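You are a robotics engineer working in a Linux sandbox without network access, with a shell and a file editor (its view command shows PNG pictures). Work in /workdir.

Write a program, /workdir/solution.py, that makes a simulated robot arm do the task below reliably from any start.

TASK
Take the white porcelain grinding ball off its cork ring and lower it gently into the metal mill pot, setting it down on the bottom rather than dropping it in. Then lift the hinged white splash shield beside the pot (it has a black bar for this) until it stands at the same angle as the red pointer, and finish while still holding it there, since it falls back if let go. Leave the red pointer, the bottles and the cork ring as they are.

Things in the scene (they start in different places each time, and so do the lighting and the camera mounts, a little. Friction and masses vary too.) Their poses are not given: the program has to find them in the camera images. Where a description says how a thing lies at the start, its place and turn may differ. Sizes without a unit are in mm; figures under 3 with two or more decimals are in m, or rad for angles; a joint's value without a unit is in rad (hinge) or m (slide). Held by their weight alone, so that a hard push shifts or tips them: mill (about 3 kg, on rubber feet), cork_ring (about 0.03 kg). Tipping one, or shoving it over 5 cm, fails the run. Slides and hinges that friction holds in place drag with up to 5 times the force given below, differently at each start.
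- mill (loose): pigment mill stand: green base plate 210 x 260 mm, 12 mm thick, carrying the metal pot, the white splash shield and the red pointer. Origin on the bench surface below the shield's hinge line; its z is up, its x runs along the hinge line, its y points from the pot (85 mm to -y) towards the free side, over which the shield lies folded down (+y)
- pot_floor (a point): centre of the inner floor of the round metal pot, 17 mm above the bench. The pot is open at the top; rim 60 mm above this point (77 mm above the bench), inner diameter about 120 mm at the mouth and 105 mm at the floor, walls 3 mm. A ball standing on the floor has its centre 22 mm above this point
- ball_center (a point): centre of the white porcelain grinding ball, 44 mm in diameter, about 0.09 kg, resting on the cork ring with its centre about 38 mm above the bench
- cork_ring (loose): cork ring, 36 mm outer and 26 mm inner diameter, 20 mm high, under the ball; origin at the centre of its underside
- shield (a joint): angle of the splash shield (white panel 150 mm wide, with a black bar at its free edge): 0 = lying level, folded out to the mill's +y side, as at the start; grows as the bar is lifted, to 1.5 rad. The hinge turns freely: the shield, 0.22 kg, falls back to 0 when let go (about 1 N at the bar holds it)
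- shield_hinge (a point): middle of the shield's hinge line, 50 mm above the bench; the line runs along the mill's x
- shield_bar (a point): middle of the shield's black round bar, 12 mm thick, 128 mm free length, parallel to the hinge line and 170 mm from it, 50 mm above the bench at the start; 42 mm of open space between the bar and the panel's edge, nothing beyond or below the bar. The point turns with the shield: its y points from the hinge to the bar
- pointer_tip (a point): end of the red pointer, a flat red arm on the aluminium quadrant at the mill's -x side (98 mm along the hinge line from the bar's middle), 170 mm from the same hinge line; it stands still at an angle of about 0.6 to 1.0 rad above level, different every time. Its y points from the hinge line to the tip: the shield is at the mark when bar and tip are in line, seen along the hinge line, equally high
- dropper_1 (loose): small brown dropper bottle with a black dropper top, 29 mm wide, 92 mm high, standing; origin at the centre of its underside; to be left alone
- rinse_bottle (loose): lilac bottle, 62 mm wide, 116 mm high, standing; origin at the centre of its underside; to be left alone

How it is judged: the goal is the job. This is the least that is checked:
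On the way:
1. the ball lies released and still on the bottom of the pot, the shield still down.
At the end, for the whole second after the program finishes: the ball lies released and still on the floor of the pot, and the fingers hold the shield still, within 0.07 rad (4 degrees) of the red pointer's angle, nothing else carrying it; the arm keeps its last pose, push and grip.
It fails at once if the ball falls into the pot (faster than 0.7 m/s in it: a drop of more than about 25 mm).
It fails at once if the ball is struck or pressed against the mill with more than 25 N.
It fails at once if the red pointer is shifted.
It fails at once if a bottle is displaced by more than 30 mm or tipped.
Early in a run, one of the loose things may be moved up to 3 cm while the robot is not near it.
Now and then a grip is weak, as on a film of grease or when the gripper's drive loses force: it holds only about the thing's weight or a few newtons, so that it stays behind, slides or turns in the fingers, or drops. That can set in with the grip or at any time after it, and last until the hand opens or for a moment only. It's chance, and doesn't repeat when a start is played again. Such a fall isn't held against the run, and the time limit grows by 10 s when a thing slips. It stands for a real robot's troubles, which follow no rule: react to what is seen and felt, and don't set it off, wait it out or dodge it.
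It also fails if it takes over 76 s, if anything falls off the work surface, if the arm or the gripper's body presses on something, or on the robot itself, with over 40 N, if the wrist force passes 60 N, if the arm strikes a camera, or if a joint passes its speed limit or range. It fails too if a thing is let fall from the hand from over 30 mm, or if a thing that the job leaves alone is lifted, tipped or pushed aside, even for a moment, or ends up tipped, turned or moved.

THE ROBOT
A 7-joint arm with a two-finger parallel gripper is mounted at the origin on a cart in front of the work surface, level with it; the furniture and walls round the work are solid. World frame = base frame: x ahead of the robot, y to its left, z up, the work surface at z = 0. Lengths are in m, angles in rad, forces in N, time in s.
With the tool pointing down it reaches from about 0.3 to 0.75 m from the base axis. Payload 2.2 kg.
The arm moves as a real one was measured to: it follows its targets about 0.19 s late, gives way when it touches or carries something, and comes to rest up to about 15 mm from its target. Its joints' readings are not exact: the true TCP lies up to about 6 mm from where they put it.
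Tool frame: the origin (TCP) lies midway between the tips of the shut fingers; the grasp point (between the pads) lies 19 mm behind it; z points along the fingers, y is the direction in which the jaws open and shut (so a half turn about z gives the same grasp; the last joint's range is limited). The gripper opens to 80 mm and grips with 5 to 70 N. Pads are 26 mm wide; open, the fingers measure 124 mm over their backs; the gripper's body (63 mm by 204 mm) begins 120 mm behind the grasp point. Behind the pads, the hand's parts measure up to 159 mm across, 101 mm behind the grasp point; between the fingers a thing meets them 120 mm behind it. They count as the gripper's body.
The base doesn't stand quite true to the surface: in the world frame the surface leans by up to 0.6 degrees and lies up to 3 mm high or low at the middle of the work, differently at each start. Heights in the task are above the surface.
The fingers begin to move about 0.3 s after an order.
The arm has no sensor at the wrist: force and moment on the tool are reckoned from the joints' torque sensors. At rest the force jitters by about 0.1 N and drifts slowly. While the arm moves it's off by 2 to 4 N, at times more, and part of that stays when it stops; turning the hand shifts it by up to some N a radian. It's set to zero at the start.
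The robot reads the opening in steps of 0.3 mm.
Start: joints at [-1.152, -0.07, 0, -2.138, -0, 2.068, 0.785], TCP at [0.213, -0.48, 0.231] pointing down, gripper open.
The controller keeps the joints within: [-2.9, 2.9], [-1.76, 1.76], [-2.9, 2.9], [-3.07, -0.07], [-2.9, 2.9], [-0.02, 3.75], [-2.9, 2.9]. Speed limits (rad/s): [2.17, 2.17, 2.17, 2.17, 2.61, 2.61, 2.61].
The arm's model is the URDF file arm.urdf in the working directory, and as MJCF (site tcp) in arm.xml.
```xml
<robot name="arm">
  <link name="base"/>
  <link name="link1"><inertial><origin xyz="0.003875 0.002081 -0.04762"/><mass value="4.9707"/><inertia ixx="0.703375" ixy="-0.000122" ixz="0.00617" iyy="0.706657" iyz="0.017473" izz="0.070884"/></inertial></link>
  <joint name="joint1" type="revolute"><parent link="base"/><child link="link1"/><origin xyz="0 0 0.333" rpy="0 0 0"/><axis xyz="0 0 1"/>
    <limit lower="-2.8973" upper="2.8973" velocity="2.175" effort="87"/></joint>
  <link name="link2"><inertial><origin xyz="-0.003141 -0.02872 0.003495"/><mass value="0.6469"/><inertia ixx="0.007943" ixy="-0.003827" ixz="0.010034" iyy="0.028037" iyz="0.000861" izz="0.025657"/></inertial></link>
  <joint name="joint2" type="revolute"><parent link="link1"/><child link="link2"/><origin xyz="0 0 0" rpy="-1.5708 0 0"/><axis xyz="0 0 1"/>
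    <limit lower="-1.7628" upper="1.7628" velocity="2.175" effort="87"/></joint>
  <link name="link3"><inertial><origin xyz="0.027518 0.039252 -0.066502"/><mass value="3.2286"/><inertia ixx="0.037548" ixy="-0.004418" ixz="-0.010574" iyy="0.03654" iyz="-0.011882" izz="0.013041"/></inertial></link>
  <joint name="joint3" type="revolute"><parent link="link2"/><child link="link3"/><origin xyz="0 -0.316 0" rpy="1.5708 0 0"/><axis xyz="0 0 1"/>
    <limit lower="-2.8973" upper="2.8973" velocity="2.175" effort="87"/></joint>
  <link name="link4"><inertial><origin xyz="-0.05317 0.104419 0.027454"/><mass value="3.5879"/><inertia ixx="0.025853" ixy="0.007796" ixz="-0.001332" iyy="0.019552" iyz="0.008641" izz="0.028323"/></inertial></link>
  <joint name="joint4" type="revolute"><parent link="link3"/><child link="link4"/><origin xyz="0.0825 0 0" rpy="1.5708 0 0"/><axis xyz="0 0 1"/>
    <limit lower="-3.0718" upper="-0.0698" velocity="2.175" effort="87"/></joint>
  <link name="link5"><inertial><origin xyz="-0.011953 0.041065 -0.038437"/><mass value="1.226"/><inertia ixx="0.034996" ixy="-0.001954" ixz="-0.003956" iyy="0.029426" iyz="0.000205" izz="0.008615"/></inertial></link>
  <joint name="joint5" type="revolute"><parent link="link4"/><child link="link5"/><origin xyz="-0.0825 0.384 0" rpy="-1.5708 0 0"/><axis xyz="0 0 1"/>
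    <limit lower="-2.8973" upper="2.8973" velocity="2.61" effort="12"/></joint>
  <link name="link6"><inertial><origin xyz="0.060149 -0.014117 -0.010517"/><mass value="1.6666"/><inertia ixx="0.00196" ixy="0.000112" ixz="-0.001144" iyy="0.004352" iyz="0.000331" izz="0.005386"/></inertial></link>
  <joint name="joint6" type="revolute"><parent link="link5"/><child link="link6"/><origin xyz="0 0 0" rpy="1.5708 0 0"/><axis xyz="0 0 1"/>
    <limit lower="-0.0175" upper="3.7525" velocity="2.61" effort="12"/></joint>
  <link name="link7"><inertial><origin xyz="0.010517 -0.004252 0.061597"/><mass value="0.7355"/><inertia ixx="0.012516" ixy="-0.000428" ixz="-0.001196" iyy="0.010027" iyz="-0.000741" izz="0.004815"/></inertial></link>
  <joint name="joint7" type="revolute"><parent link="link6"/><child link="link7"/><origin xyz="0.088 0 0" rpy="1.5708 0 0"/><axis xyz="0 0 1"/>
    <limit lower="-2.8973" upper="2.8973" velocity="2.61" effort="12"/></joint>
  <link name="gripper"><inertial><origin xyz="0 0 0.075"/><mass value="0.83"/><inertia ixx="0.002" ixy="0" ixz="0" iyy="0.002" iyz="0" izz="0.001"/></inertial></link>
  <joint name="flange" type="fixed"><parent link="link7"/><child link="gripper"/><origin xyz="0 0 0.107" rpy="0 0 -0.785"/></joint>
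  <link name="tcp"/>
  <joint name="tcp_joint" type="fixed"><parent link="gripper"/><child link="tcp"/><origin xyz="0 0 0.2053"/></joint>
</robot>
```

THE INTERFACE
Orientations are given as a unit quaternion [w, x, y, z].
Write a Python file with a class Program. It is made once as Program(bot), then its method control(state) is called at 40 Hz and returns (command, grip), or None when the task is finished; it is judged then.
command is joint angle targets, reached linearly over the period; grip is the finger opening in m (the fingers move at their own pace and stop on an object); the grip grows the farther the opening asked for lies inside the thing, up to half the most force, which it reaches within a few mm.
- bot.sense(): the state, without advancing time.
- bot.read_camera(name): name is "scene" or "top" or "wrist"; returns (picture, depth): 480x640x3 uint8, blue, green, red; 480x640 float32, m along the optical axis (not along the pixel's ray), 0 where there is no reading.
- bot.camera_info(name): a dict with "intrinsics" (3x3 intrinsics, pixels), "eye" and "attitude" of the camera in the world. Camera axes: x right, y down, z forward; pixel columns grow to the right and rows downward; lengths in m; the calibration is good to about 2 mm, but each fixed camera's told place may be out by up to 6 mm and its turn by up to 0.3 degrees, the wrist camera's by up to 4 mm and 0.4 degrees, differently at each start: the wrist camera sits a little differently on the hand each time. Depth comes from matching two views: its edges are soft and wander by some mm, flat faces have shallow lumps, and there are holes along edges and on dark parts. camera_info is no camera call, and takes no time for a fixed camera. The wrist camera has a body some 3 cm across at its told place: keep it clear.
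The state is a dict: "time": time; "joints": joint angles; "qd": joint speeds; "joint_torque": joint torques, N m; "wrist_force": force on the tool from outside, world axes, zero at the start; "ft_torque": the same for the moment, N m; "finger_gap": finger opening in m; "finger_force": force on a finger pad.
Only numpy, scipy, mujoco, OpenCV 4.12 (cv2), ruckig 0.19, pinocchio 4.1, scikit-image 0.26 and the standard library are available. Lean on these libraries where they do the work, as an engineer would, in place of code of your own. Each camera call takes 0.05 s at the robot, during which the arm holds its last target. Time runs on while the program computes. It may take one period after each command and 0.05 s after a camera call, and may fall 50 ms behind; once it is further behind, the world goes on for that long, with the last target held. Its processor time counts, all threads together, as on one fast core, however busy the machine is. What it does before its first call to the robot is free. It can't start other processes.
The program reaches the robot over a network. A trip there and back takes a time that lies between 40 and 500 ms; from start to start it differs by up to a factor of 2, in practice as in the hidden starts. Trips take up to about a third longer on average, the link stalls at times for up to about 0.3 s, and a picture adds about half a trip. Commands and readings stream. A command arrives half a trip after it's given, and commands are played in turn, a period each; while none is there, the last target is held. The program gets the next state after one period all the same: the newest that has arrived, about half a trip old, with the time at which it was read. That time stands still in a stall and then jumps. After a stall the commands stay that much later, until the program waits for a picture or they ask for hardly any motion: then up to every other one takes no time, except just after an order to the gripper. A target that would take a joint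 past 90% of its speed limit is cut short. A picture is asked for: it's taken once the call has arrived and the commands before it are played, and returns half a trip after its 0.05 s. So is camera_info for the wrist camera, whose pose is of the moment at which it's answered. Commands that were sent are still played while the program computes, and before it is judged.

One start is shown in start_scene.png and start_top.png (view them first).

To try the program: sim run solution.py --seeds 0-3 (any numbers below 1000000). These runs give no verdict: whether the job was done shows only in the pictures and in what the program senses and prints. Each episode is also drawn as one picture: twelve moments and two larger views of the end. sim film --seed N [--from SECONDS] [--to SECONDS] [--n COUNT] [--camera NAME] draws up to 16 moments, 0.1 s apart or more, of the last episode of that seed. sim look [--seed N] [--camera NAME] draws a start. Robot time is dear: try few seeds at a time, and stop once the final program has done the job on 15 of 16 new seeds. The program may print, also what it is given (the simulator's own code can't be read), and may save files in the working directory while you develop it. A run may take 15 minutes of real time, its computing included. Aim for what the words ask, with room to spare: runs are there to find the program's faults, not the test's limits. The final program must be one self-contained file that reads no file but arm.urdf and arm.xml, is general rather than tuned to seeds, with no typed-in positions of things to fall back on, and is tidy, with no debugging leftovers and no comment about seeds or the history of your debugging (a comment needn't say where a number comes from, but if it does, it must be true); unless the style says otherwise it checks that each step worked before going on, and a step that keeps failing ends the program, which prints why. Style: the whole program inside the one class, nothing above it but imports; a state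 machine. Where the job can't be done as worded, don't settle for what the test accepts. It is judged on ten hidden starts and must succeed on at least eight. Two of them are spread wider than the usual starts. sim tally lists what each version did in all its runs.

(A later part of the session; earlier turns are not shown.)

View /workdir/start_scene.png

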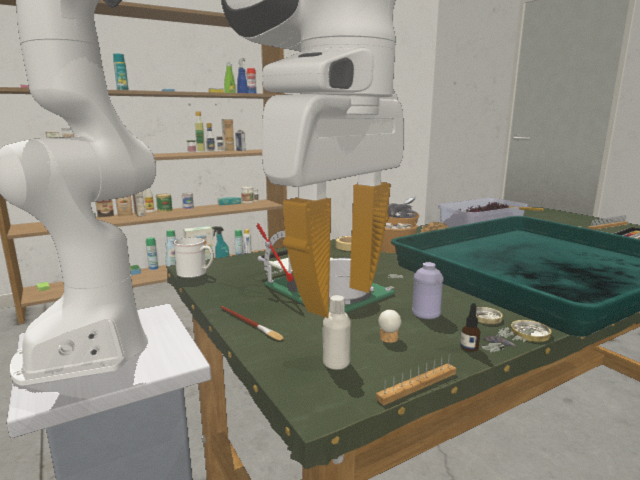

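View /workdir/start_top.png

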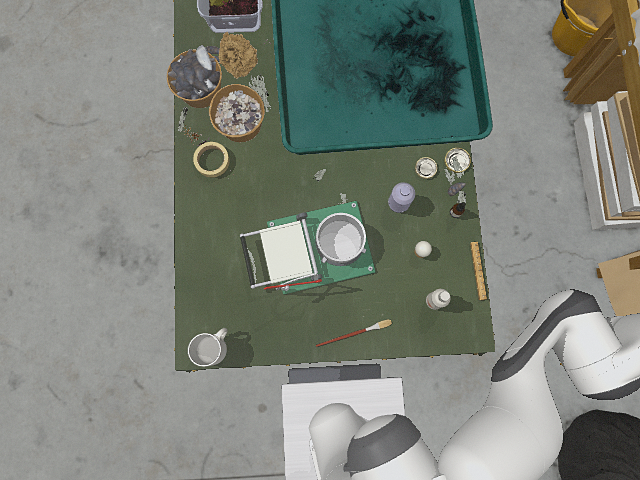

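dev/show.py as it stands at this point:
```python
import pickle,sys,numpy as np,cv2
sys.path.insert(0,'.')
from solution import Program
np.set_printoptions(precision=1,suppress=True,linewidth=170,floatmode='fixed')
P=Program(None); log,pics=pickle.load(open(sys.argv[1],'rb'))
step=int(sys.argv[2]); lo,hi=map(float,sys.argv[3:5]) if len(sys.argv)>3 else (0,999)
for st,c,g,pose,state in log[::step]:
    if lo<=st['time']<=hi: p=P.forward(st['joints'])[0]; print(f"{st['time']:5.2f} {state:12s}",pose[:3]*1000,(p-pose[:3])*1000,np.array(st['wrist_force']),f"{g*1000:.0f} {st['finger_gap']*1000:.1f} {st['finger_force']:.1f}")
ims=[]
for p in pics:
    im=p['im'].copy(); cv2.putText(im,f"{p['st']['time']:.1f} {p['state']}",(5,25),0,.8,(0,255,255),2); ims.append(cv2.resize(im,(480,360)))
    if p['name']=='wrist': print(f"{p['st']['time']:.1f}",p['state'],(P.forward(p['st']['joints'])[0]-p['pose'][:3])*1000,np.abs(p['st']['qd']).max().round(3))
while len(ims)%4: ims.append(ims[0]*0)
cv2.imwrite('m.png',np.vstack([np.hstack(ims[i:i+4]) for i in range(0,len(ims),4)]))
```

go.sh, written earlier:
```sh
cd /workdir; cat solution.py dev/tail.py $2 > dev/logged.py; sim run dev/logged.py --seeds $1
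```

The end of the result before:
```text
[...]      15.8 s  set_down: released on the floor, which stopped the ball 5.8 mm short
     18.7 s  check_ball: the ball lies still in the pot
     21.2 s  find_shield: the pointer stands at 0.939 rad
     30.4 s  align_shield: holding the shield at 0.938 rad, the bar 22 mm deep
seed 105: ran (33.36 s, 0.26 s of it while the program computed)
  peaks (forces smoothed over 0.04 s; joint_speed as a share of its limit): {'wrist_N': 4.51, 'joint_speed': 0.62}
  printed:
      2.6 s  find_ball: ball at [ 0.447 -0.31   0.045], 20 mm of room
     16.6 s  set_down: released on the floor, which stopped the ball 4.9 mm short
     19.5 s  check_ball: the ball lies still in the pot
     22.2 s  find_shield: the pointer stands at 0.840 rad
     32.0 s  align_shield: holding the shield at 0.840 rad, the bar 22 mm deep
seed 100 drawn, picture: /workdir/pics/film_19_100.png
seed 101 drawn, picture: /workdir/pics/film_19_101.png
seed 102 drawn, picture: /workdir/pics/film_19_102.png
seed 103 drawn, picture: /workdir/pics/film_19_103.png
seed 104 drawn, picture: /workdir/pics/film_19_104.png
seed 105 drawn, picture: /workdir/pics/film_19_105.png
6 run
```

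```bash
cd /workdir; bash dev/go.sh 104; f=$(ls -t dev/run_*.pkl | head -1); python3 dev/show.py $f 5 3 32 | awk 'NF>8' | grep -v "find_\|check_"
```

View /workdir/m.png

```text
seed 104: ran (32.37 s, 0.37 s of it while the program computed)
  peaks (forces smoothed over 0.04 s; joint_speed as a share of its limit): {'wrist_N': 10.55, 'joint_speed': 0.67}
  printed:
      3.1 s  find_ball: ball at [ 0.553 -0.137  0.037], 20 mm of room
     15.8 s  set_down: released on the floor, which stopped the ball 5.8 mm short
     18.8 s  check_ball: the ball lies still in the pot
     21.4 s  find_shield: the pointer stands at 0.942 rad
     30.6 s  align_shield: holding the shield at 0.941 rad, the bar 22 mm deep
    dev/run_23329_22966.pkl
seed 104 drawn, picture: /workdir/pics/film_20_104.png
1 run
 3.19 approach_ball [ 482.2 -119.6  245.0] [ 0.5  0.2 -0.2] [-0.9  0.6 -0.1] 66 80.1 0.0
 3.30 approach_ball [ 487.1 -120.8  243.6] [-4.4  1.4  1.2] [-0.8  0.9 -0.3] 66 80.1 0.0
 3.44 approach_ball [ 504.3 -125.0  238.7] [-21.0   5.4   5.9] [-1.4  0.1 -0.0] 66 80.1 0.0
 3.56 approach_ball [ 527.7 -130.7  232.1] [-36.4   9.1  10.6] [-1.1  2.1 -1.9] 66 80.1 0.0
 3.68 approach_ball [ 546.3 -135.2  226.8] [-33.7   8.5  10.5] [-1.9  0.3 -0.4] 66 71.6 0.0
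 3.82 approach_ball [ 552.6 -136.7  225.1] [-14.4   4.0   5.3] [-0.2  0.5  0.5] 66 66.2 0.0
 3.94 approach_ball [ 552.9 -136.8  224.9] [-0.5  0.7  1.0] [-1.2  2.4 -1.8] 66 65.9 0.0
 4.05 approach_ball [ 552.9 -136.8  219.6] [0.9 0.4 5.5] [-1.8  2.1  0.6] 66 65.9 0.0
 4.17 approach_ball [ 552.9 -136.8  200.7] [ 0.8  0.4 24.3] [-1.8  1.7  1.1] 66 65.9 0.0
 4.31 approach_ball [ 552.9 -136.8  171.1] [ 0.5  0.5 46.0] [-0.8  1.3  1.9] 66 65.9 0.0
 4.44 approach_ball [ 552.9 -136.8  139.9] [ 0.0  0.6 51.8] [-0.6  0.7  1.6] 66 65.9 0.0
 4.54 approach_ball [ 552.9 -136.8  108.7] [-0.1  0.7 56.8] [0.6 1.4 0.8] 66 65.9 0.0
 4.68 approach_ball [ 552.9 -136.8   82.3] [-0.1  0.7 46.8] [-0.8  1.9 -0.5] 66 65.9 0.0
 4.80 approach_ball [ 552.9 -136.8   69.3] [ 0.1  0.6 31.2] [0.8 2.3 0.6] 66 65.9 0.0
 4.92 approach_ball [ 552.9 -136.8   67.4] [0.0 0.7 9.0] [-1.3  0.3 -1.8] 66 65.9 0.0
 5.07 grasp_ball   [ 552.9 -136.8   67.4] [-0.0  0.7 -0.2] [ 0.2  1.2 -0.7] 66 65.9 0.0
 5.44 grasp_ball   [ 552.9 -136.8   67.4] [ 0.2  0.6 -0.1] [0.3 1.1 1.0] 66 65.9 0.0
 5.58 grasp_ball   [ 552.8 -136.7   65.1] [0.2 0.6 2.2] [0.4 1.3 1.0] 66 65.9 0.0
 5.70 grasp_ball   [ 552.6 -136.6   57.6] [0.4 0.5 9.6] [0.4 1.4 1.4] 66 65.9 0.0
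 5.82 grasp_ball   [ 552.4 -136.4   47.7] [ 0.4  0.4 16.7] [0.8 0.9 1.3] 66 65.9 0.0
 5.95 grasp_ball   [ 552.2 -136.2   37.7] [ 0.1  0.3 17.6] [-0.2  2.2  0.4] 66 65.9 0.0
 6.07 grasp_ball   [ 552.0 -136.0   28.2] [-0.1  0.4 17.6] [0.4 2.2 0.9] 66 65.9 0.0
 6.21 grasp_ball   [ 551.8 -135.9   22.5] [-0.1  0.5 12.8] [-0.4  1.8 -0.1] 66 65.9 0.0
 6.32 grasp_ball   [ 551.8 -135.9   21.5] [-0.2  0.6  6.1] [-0.6  2.5 -0.1] 66 65.9 0.0
 6.45 grasp_ball   [ 551.8 -135.9   21.5] [-0.3  0.8  1.2] [-0.1  1.2  0.8] 66 65.9 0.0
 6.58 grasp_ball   [ 551.8 -135.9   21.5] [-0.3  0.7  0.9] [-0.2  1.5  1.9] 30 65.9 0.0
 6.91 grasp_ball   [ 551.8 -135.9   21.5] [-0.3  0.7  0.9] [-0.4  1.6  1.9] 30 65.9 0.0
 7.03 grasp_ball   [ 551.8 -135.9   21.5] [-0.3  0.7  0.9] [-0.6  1.4  1.9] 30 65.9 0.0
 7.16 grasp_ball   [ 551.8 -135.9   21.5] [-0.3  0.7  0.9] [-0.6  1.3  1.7] 30 65.9 0.0
 7.29 grasp_ball   [ 551.8 -135.9   21.5] [-0.3  0.7  0.9] [-0.8  1.3  1.7] 30 59.8 0.0
 7.41 grasp_ball   [ 551.8 -135.9   21.5] [-0.3  0.7  0.9] [-0.7  1.2  1.7] 30 48.6 0.0
 7.54 grasp_ball   [ 551.8 -135.9   21.5] [-0.3  0.7  0.9] [-0.5  1.2  1.4] 30 40.0 35.0
 7.65 test_lift    [ 551.8 -135.9   21.5] [-0.3  0.7  0.9] [-0.4  1.4  1.6] 30 40.0 35.0
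 7.78 test_lift    [ 551.8 -135.9   22.9] [-0.3  0.7 -0.4] [-0.4  1.3  1.5] 30 40.0 35.0
 7.91 test_lift    [ 551.8 -135.9   25.8] [-0.2  0.7 -3.2] [-0.3  1.3  0.7] 30 40.0 35.0
 8.03 test_lift    [ 551.8 -135.9   27.4] [-0.4  0.8 -3.6] [ 0.3  0.1 -0.2] 30 40.0 35.0
 8.17 test_lift    [ 551.8 -135.9   27.5] [-0.5  0.8 -1.2] [ 0.6  0.8 -1.5] 30 40.0 35.0
 8.28 test_lift    [ 551.8 -135.9   27.5] [-0.4  0.8 -0.3] [ 0.2  1.3 -1.1] 30 40.0 35.0
 8.62 lift_ball    [ 551.8 -135.9   28.2] [-0.2  0.7 -0.8] [-0.1  1.0 -1.4] 30 40.0 35.0
 8.74 lift_ball    [ 551.8 -135.9   34.9] [-0.2  0.7 -7.5] [ 0.0  0.9 -1.0] 30 40.0 35.0
 8.87 lift_ball    [ 551.8 -135.9   50.4] [ -0.3   0.7 -21.7] [-0.9  2.1 -2.6] 30 40.0 35.0
 8.99 lift_ball    [ 551.8 -135.9   69.0] [ -0.1   0.7 -31.0] [ 0.2  0.0 -2.3] 30 40.0 35.0
 9.11 lift_ball    [ 551.8 -135.9   87.4] [  0.6   0.5 -33.2] [-0.4  1.9 -1.5] 30 40.0 35.0
 9.24 lift_ball    [ 551.8 -135.9  100.5] [  0.8   0.4 -26.1] [ 0.3  1.4 -0.9] 30 40.0 35.0
 9.36 lift_ball    [ 551.8 -135.9  104.7] [  0.8   0.4 -13.7] [-1.2  1.0 -1.4] 30 40.0 35.0
 9.47 carry_ball   [ 551.8 -135.8  104.8] [ 0.7  0.3 -2.4] [-0.7 -0.1 -1.1] 30 40.0 35.0
 9.62 carry_ball   [ 551.6 -130.6  104.8] [ 0.6 -4.9  0.5] [-1.8  0.7 -1.7] 30 40.0 35.0
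 9.72 carry_ball   [ 551.1 -111.6  104.8] [  1.1 -23.7   0.5] [-1.5 -0.0 -1.5] 30 40.0 35.0
 9.88 carry_ball   [550.2 -82.1 104.8] [  1.8 -45.4   0.0] [-0.4 -2.0 -1.3] 30 40.0 35.0
 9.98 carry_ball   [549.2 -50.8 104.8] [  2.2 -57.6  -0.5] [-0.7 -0.8 -0.4] 30 40.0 35.0
10.12 carry_ball   [548.3 -19.7 104.8] [  2.4 -54.8  -0.7] [-1.2 -0.1  0.5] 30 40.0 35.0
10.24 carry_ball   [547.5   6.8 104.8] [  2.4 -49.3  -0.6] [-0.9  1.9  0.0] 30 40.0 35.0
10.37 carry_ball   [547.1  19.8 104.8] [  1.9 -31.7  -0.5] [ 2.4  1.1 -1.2] 30 40.0 35.0
10.49 carry_ball   [547.0  21.7 104.8] [ 1.1 -9.3 -0.5] [-1.5  2.1 -1.4] 30 40.0 35.0
10.62 carry_ball   [547.0  21.7 104.8] [ 0.7  0.5 -0.5] [ 0.6  1.9 -1.2] 30 40.0 35.0
11.05 lower_ball   [547.1  21.8 104.8] [ 0.7  0.5 -0.5] [ 0.1  1.3 -1.1] 30 40.0 35.0
11.17 lower_ball   [547.4  23.2 104.8] [ 0.4 -0.9 -0.5] [ 0.2  1.6 -0.8] 30 40.0 35.0
11.29 lower_ball   [547.5  23.4 104.8] [ 0.3 -1.0 -0.4] [ 0.2  0.8 -1.0] 30 40.0 35.0
11.43 lower_ball   [547.5  23.4 102.3] [0.4 0.3 2.1] [-0.7  1.7 -0.8] 30 40.0 35.0
11.56 lower_ball   [547.5  23.4  94.1] [ 0.4  0.4 10.2] [-0.8  1.7 -0.7] 30 40.0 35.0
11.68 lower_ball   [547.5  23.4  83.0] [ 0.3  0.4 18.0] [-1.0  1.8 -0.3] 30 40.0 35.0
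11.80 lower_ball   [547.5  23.4  71.7] [-0.2  0.4 19.4] [-1.2  3.0  0.3] 30 40.0 35.0
11.93 lower_ball   [547.5  23.4  60.5] [-0.5  0.4 18.0] [-0.8  0.9 -0.3] 30 40.0 35.0
12.05 lower_ball   [547.5  23.4  49.6] [-0.6  0.4 18.9] [ 0.3  0.9 -0.9] 30 40.0 35.0
12.18 lower_ball   [547.5  23.4  42.3] [-0.4  0.4 15.8] [-0.1  2.0 -1.0] 30 40.0 35.0
12.31 lower_ball   [547.5  23.4  40.7] [-0.4  0.4  6.7] [ 0.1 -0.1 -0.8] 30 40.0 35.0
12.42 lower_ball   [547.5  23.4  40.7] [-0.5  0.4  1.4] [-1.0  0.8  0.1] 30 40.0 35.0
12.56 lower_ball   [547.5  23.4  40.7] [-0.4  0.4  0.5] [-0.7  2.2 -0.4] 30 40.0 35.0
12.90 set_down     [547.5  23.4  40.2] [-0.5  0.4  0.9] [-0.4  2.5 -0.1] 30 40.0 35.0
13.03 set_down     [547.6  23.4  38.4] [-0.5  0.4  2.7] [-0.5  2.4 -0.0] 30 40.0 35.0
13.16 set_down     [547.7  23.4  36.4] [-0.6  0.4  4.3] [-0.1  2.2 -0.2] 30 40.0 35.0
13.28 set_down     [547.8  23.5  34.4] [-0.7  0.4  4.6] [-0.4  1.7 -0.9] 30 40.0 35.0
13.40 set_down     [547.9  23.5  32.4] [-0.7  0.3  4.5] [-1.1  1.4 -1.3] 30 40.0 35.0
13.53 set_down     [548.0  23.5  30.4] [-0.7  0.3  4.4] [-0.3  1.7 -0.3] 30 40.0 35.0
13.64 set_down     [548.1  23.5  28.4] [-0.8  0.3  4.6] [-1.0  1.7 -0.8] 30 40.0 35.0
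13.78 set_down     [548.2  23.5  26.4] [-0.8  0.3  4.5] [-0.2  2.1 -1.4] 30 40.0 35.0
13.91 set_down     [548.3  23.5  24.4] [-0.8  0.3  4.4] [0.8 2.4 0.3] 30 40.0 35.0
14.03 set_down     [548.5  23.6  22.5] [-0.8  0.3  4.4] [-0.0  1.9  0.9] 30 40.0 35.0
14.13 set_down     [548.6  23.6  20.5] [-0.8  0.3  4.8] [-0.0  1.7  0.7] 30 40.0 35.0
14.28 set_down     [548.6  23.6  18.9] [0.0 0.3 6.1] [-2.7  2.1  4.4] 30 40.0 35.0
14.41 set_down     [548.7  23.6  18.7] [0.4 0.3 6.3] [-2.1  1.3  3.9] 30 40.0 35.0
14.53 set_down     [548.7  23.6  18.7] [0.6 0.4 6.3] [-1.8  1.4  2.8] 30 40.0 35.0
14.82 set_down     [548.7  23.6  18.8] [0.6 0.3 6.2] [-2.0  1.3  3.5] 30 40.0 35.0
14.97 set_down     [548.7  23.6  20.5] [0.6 0.3 4.5] [-1.9  1.2  3.4] 30 40.0 35.0
15.09 set_down     [548.7  23.6  22.9] [0.6 0.3 2.1] [-1.7  1.2  3.8] 30 40.0 35.0
15.21 set_down     [548.7  23.6  23.5] [0.4 0.3 1.6] [-0.8  1.7  2.0] 30 40.0 35.0
15.35 set_down     [548.7  23.6  23.5] [0.4 0.3 1.6] [-0.7  1.6  2.1] 51 40.0 35.0
15.44 set_down     [548.7  23.6  23.5] [0.4 0.3 1.6] [-0.8  1.5  2.1] 51 40.0 35.0
15.59 set_down     [548.7  23.6  23.5] [0.4 0.3 1.6] [-0.7  1.6  2.1] 51 40.0 35.0
15.72 set_down     [548.7  23.6  23.5] [0.4 0.3 1.6] [-0.9  1.6  2.1] 51 41.1 13.5
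15.84 set_down     [548.7  23.6  23.5] [-0.1  0.3  1.4] [-1.1  2.2  1.6] 51 49.4 0.0
15.97 set_down     [548.7  23.6  25.0] [-0.4  0.3 -0.1] [-1.3  1.9  1.2] 51 51.0 0.0
16.09 set_down     [548.7  23.6  31.5] [-0.5  0.3 -6.6] [-1.3  2.0  1.4] 51 51.0 0.0
16.23 set_down     [548.7  23.6  41.2] [ -0.6   0.3 -14.9] [-0.5  1.6  0.2] 51 51.0 0.0
16.34 set_down     [548.7  23.6  51.2] [ -0.3   0.3 -18.8] [-1.0  0.8 -1.5] 51 51.0 0.0
16.47 set_down     [548.7  23.6  59.8] [  0.1   0.3 -19.0] [-0.9  1.0 -0.2] 51 51.0 0.0
16.59 set_down     [548.7  23.6  63.3] [  0.1   0.3 -14.2] [-0.5  1.2 -1.1] 51 51.0 0.0
21.53 approach_bar [494.9 267.2 290.7] [-1.5 -1.2  0.8] [ 0.5  0.6 -0.3] 36 80.1 0.0
21.65 approach_bar [505.3 274.0 286.6] [-11.9  -8.0   4.8] [ 0.4  0.5 -0.2] 36 80.1 0.0
21.77 approach_bar [527.8 288.6 277.8] [-31.3 -21.0  12.6] [-1.1 -1.1  0.4] 36 80.1 0.0
21.91 approach_bar [556.7 307.4 266.6] [-45.4 -29.9  17.9] [-2.7  0.1  1.8] 36 75.3 0.0
22.02 approach_bar [582.7 324.3 256.4] [-55.5 -36.1  12.8] [-0.7  1.1  3.1] 36 64.3 0.0
22.16 approach_bar [598.1 334.4 250.4] [-63.7 -41.2 -23.3] [-0.1  0.9  1.4] 36 51.0 0.0
22.27 approach_bar [602.3 337.1 248.7] [-68.2 -45.9 -64.9] [ 0.2  2.6 -1.0] 36 39.5 0.0
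22.40 approach_bar [602.4 337.1 248.6] [-70.0 -50.5 -98.6] [-4.0 -0.3 -8.1] 36 36.3 0.0
22.52 approach_bar [602.1 335.6 243.6] [-32.5 -24.9 -71.6] [ 2.2  2.2 -5.1] 36 36.0 0.0
22.66 approach_bar [601.2 330.0 225.5] [-2.7  2.1  8.6] [0.8 2.3 5.0] 36 36.0 0.0
22.76 approach_bar [599.8 321.4 197.2] [ 0.3 10.7 56.8] [-0.7  0.6  3.0] 36 36.0 0.0
22.89 approach_bar [598.3 312.3 167.4] [ 0.6 14.3 69.6] [0.4 0.9 2.7] 36 36.0 0.0
23.03 approach_bar [596.7 303.2 137.5] [ 1.8 14.4 53.8] [-1.4  1.2 -1.5] 36 36.0 0.0
23.16 approach_bar [595.2 294.3 108.1] [ 2.3 14.2 45.9] [-0.3  1.1 -0.4] 36 36.0 0.0
23.28 approach_bar [594.1 287.5  86.0] [ 2.0 11.9 38.1] [-0.3  1.8  0.4] 36 36.0 0.0
23.40 approach_bar [593.7 284.9  77.4] [ 0.9  6.4 22.4] [-0.8  1.1 -1.7] 36 36.0 0.0
23.52 approach_bar [593.6 284.7  76.7] [-0.3  0.8  6.3] [-0.1  1.1 -1.9] 36 36.0 0.0
23.65 approach_bar [593.6 284.2  75.1] [-0.6 -0.5  2.8] [ 0.1  0.3 -2.1] 36 36.0 0.0
23.77 approach_bar [593.2 281.9  67.8] [-0.1  1.8 10.1] [ 0.3  0.6 -0.7] 36 36.0 0.0
23.89 approach_bar [592.6 278.4  56.3] [ 0.2  4.7 20.0] [-0.5  0.6  1.6] 36 36.0 0.0
24.02 approach_bar [592.0 274.8  44.4] [ 0.2  5.9 23.9] [ 0.1  0.5 -0.5] 36 36.0 0.0
24.15 approach_bar [591.5 271.6  34.0] [ 0.0  5.0 20.9] [-0.5 -0.7  0.5] 36 36.0 0.0
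24.27 approach_bar [591.2 270.2  29.4] [-0.4  2.7 13.3] [-0.2  0.7  1.0] 36 36.0 0.0
24.40 grasp_bar    [591.2 270.1  29.0] [-0.8 -0.1  4.2] [0.4 1.2 0.9] 36 36.0 0.0
24.53 grasp_bar    [591.2 270.1  29.0] [-0.9 -1.0  1.3] [0.9 1.9 0.5] 36 36.0 0.0
24.88 grasp_bar    [591.2 270.1  29.0] [-0.8 -0.9  1.2] [0.8 1.5 0.9] 0 36.0 0.0
24.99 grasp_bar    [591.2 270.1  29.0] [-0.8 -0.9  1.2] [1.1 1.7 0.7] 0 36.0 0.0
25.12 grasp_bar    [591.2 270.1  29.0] [-0.8 -0.9  1.2] [0.9 1.5 0.9] 0 36.0 0.0
25.24 grasp_bar    [591.2 270.1  29.0] [-0.8 -0.9  1.3] [0.8 1.8 0.9] 0 35.5 0.0
25.37 grasp_bar    [591.2 270.1  29.0] [-0.8 -0.9  1.2] [0.6 1.8 0.9] 0 25.9 0.0
25.50 grasp_bar    [591.2 270.1  29.0] [-0.8 -0.9  1.2] [ 1.4  4.1 -0.5] 0 12.8 1.6
25.62 grasp_bar    [591.2 270.1  29.0] [-0.7  0.2  1.3] [ 2.3  1.8 -0.8] 0 8.5 35.0
25.75 lift_shield  [591.2 270.1  29.1] [-0.7  0.2  1.1] [ 2.1  2.2 -1.2] 0 8.5 35.0
25.88 lift_shield  [591.2 270.1  32.1] [-0.6  0.2 -1.9] [ 2.2  2.3 -1.6] 0 8.5 35.0
25.99 lift_shield  [591.2 269.8  39.6] [-0.5  0.6 -9.3] [ 1.6  1.7 -1.7] 0 8.5 35.0
26.12 lift_shield  [591.0 269.0  48.3] [ -0.4   1.3 -15.7] [ 1.1  1.9 -2.4] 0 8.5 35.0
26.24 lift_shield  [590.8 267.8  57.0] [ -0.3   2.3 -18.4] [ 0.2  0.8 -1.9] 0 8.5 35.0
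26.37 lift_shield  [590.6 266.2  65.5] [ -0.0   3.3 -19.4] [ 0.7  0.9 -3.2] 0 8.5 35.0
26.50 lift_shield  [590.2 264.1  74.0] [  0.2   4.2 -19.3] [-0.6 -0.2 -3.3] 0 8.5 35.0
26.62 lift_shield  [589.8 261.6  82.4] [  0.4   5.4 -19.8] [-0.4  1.3 -2.5] 0 8.5 35.0
26.74 lift_shield  [589.3 258.7  90.6] [  0.6   6.4 -19.7] [ 0.1 -0.4 -4.1] 0 8.5 35.0
26.88 lift_shield  [588.7 255.3  98.7] [  0.8   7.4 -18.9] [-0.9  1.5 -3.0] 0 8.5 35.0
27.00 lift_shield  [588.1 251.6 106.6] [  1.0   8.6 -18.7] [ 0.3  2.6 -3.7] 0 8.5 35.0
27.12 lift_shield  [587.4 247.5 114.3] [  1.3   9.8 -18.5] [-0.5  1.7 -3.5] 0 8.5 35.0
27.24 lift_shield  [586.7 242.9 121.7] [  1.6  11.2 -18.6] [-0.4  2.5 -3.3] 0 8.5 35.0
27.38 lift_shield  [585.9 238.0 128.9] [  1.8  12.0 -17.6] [-0.6  2.6 -2.9] 0 8.5 35.0
27.48 lift_shield  [585.0 232.8 135.9] [  2.1  13.9 -18.4] [-0.6  2.6 -3.2] 0 8.5 35.0
27.62 lift_shield  [584.0 227.2 142.5] [  2.2  14.2 -16.1] [ 0.8  2.6 -2.9] 0 8.5 35.0
27.75 lift_shield  [583.1 221.3 148.9] [  2.4  15.2 -15.3] [ 1.8  1.9 -2.3] 0 8.5 35.0
27.87 lift_shield  [582.0 215.0 154.9] [  2.7  16.7 -14.9] [ 0.4  2.4 -2.4] 0 8.5 35.0
27.99 lift_shield  [580.9 208.5 160.6] [  2.9  17.7 -14.0] [ 0.5  2.9 -1.6] 0 8.5 35.0
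28.12 lift_shield  [580.0 203.0 165.0] [  2.9  17.3 -12.0] [-0.5  3.0 -1.0] 0 8.5 35.0
28.25 lift_shield  [579.7 201.2 166.4] [ 2.2 12.7 -7.0] [-1.2  4.2 -1.0] 0 8.5 35.0
28.37 align_shield [579.7 201.1 166.4] [ 1.4  8.3 -3.0] [-0.4  2.3 -2.5] 0 8.5 35.0
28.50 align_shield [579.7 201.1 166.4] [ 1.3  7.1 -2.0] [-0.1  4.3 -1.3] 0 8.5 35.0
28.82 align_shield [579.6 200.8 166.7] [ 1.4  7.4 -2.2] [-0.4  4.2 -1.6] 0 8.5 35.0
28.93 align_shield [579.2 198.2 168.5] [ 1.8 10.0 -4.1] [-0.2  4.0 -1.5] 0 8.5 35.0
29.06 align_shield [578.7 195.0 170.7] [ 2.3 12.7 -5.9] [ 0.2  5.3 -1.5] 0 8.5 35.0
29.18 align_shield [578.5 194.3 171.2] [ 2.0 10.9 -4.2] [ 0.6  4.7 -1.2] 0 8.5 35.0
29.29 align_shield [578.5 194.3 171.2] [ 1.5  8.1 -2.1] [ 0.9  3.5 -1.7] 0 8.5 35.0
29.43 align_shield [578.5 194.3 171.2] [ 1.4  7.5 -1.6] [ 0.7  4.5 -1.7] 0 8.5 35.0
29.79 align_shield [578.5 194.3 171.2] [ 1.4  7.5 -1.6] [ 0.6  4.5 -1.8] 0 8.5 35.0
29.92 align_shield [578.5 194.3 171.2] [ 1.4  7.5 -1.6] [ 0.6  4.5 -1.6] 0 8.5 35.0
30.04 align_shield [578.5 194.3 171.2] [ 1.4  7.5 -1.6] [ 0.6  4.5 -1.7] 0 8.5 35.0
30.17 align_shield [578.5 194.3 171.2] [ 1.4  7.5 -1.6] [ 0.6  4.6 -1.8] 0 8.5 35.0
30.30 align_shield [578.5 194.3 171.2] [ 1.4  7.5 -1.6] [ 0.6  4.5 -1.7] 0 8.5 35.0
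```

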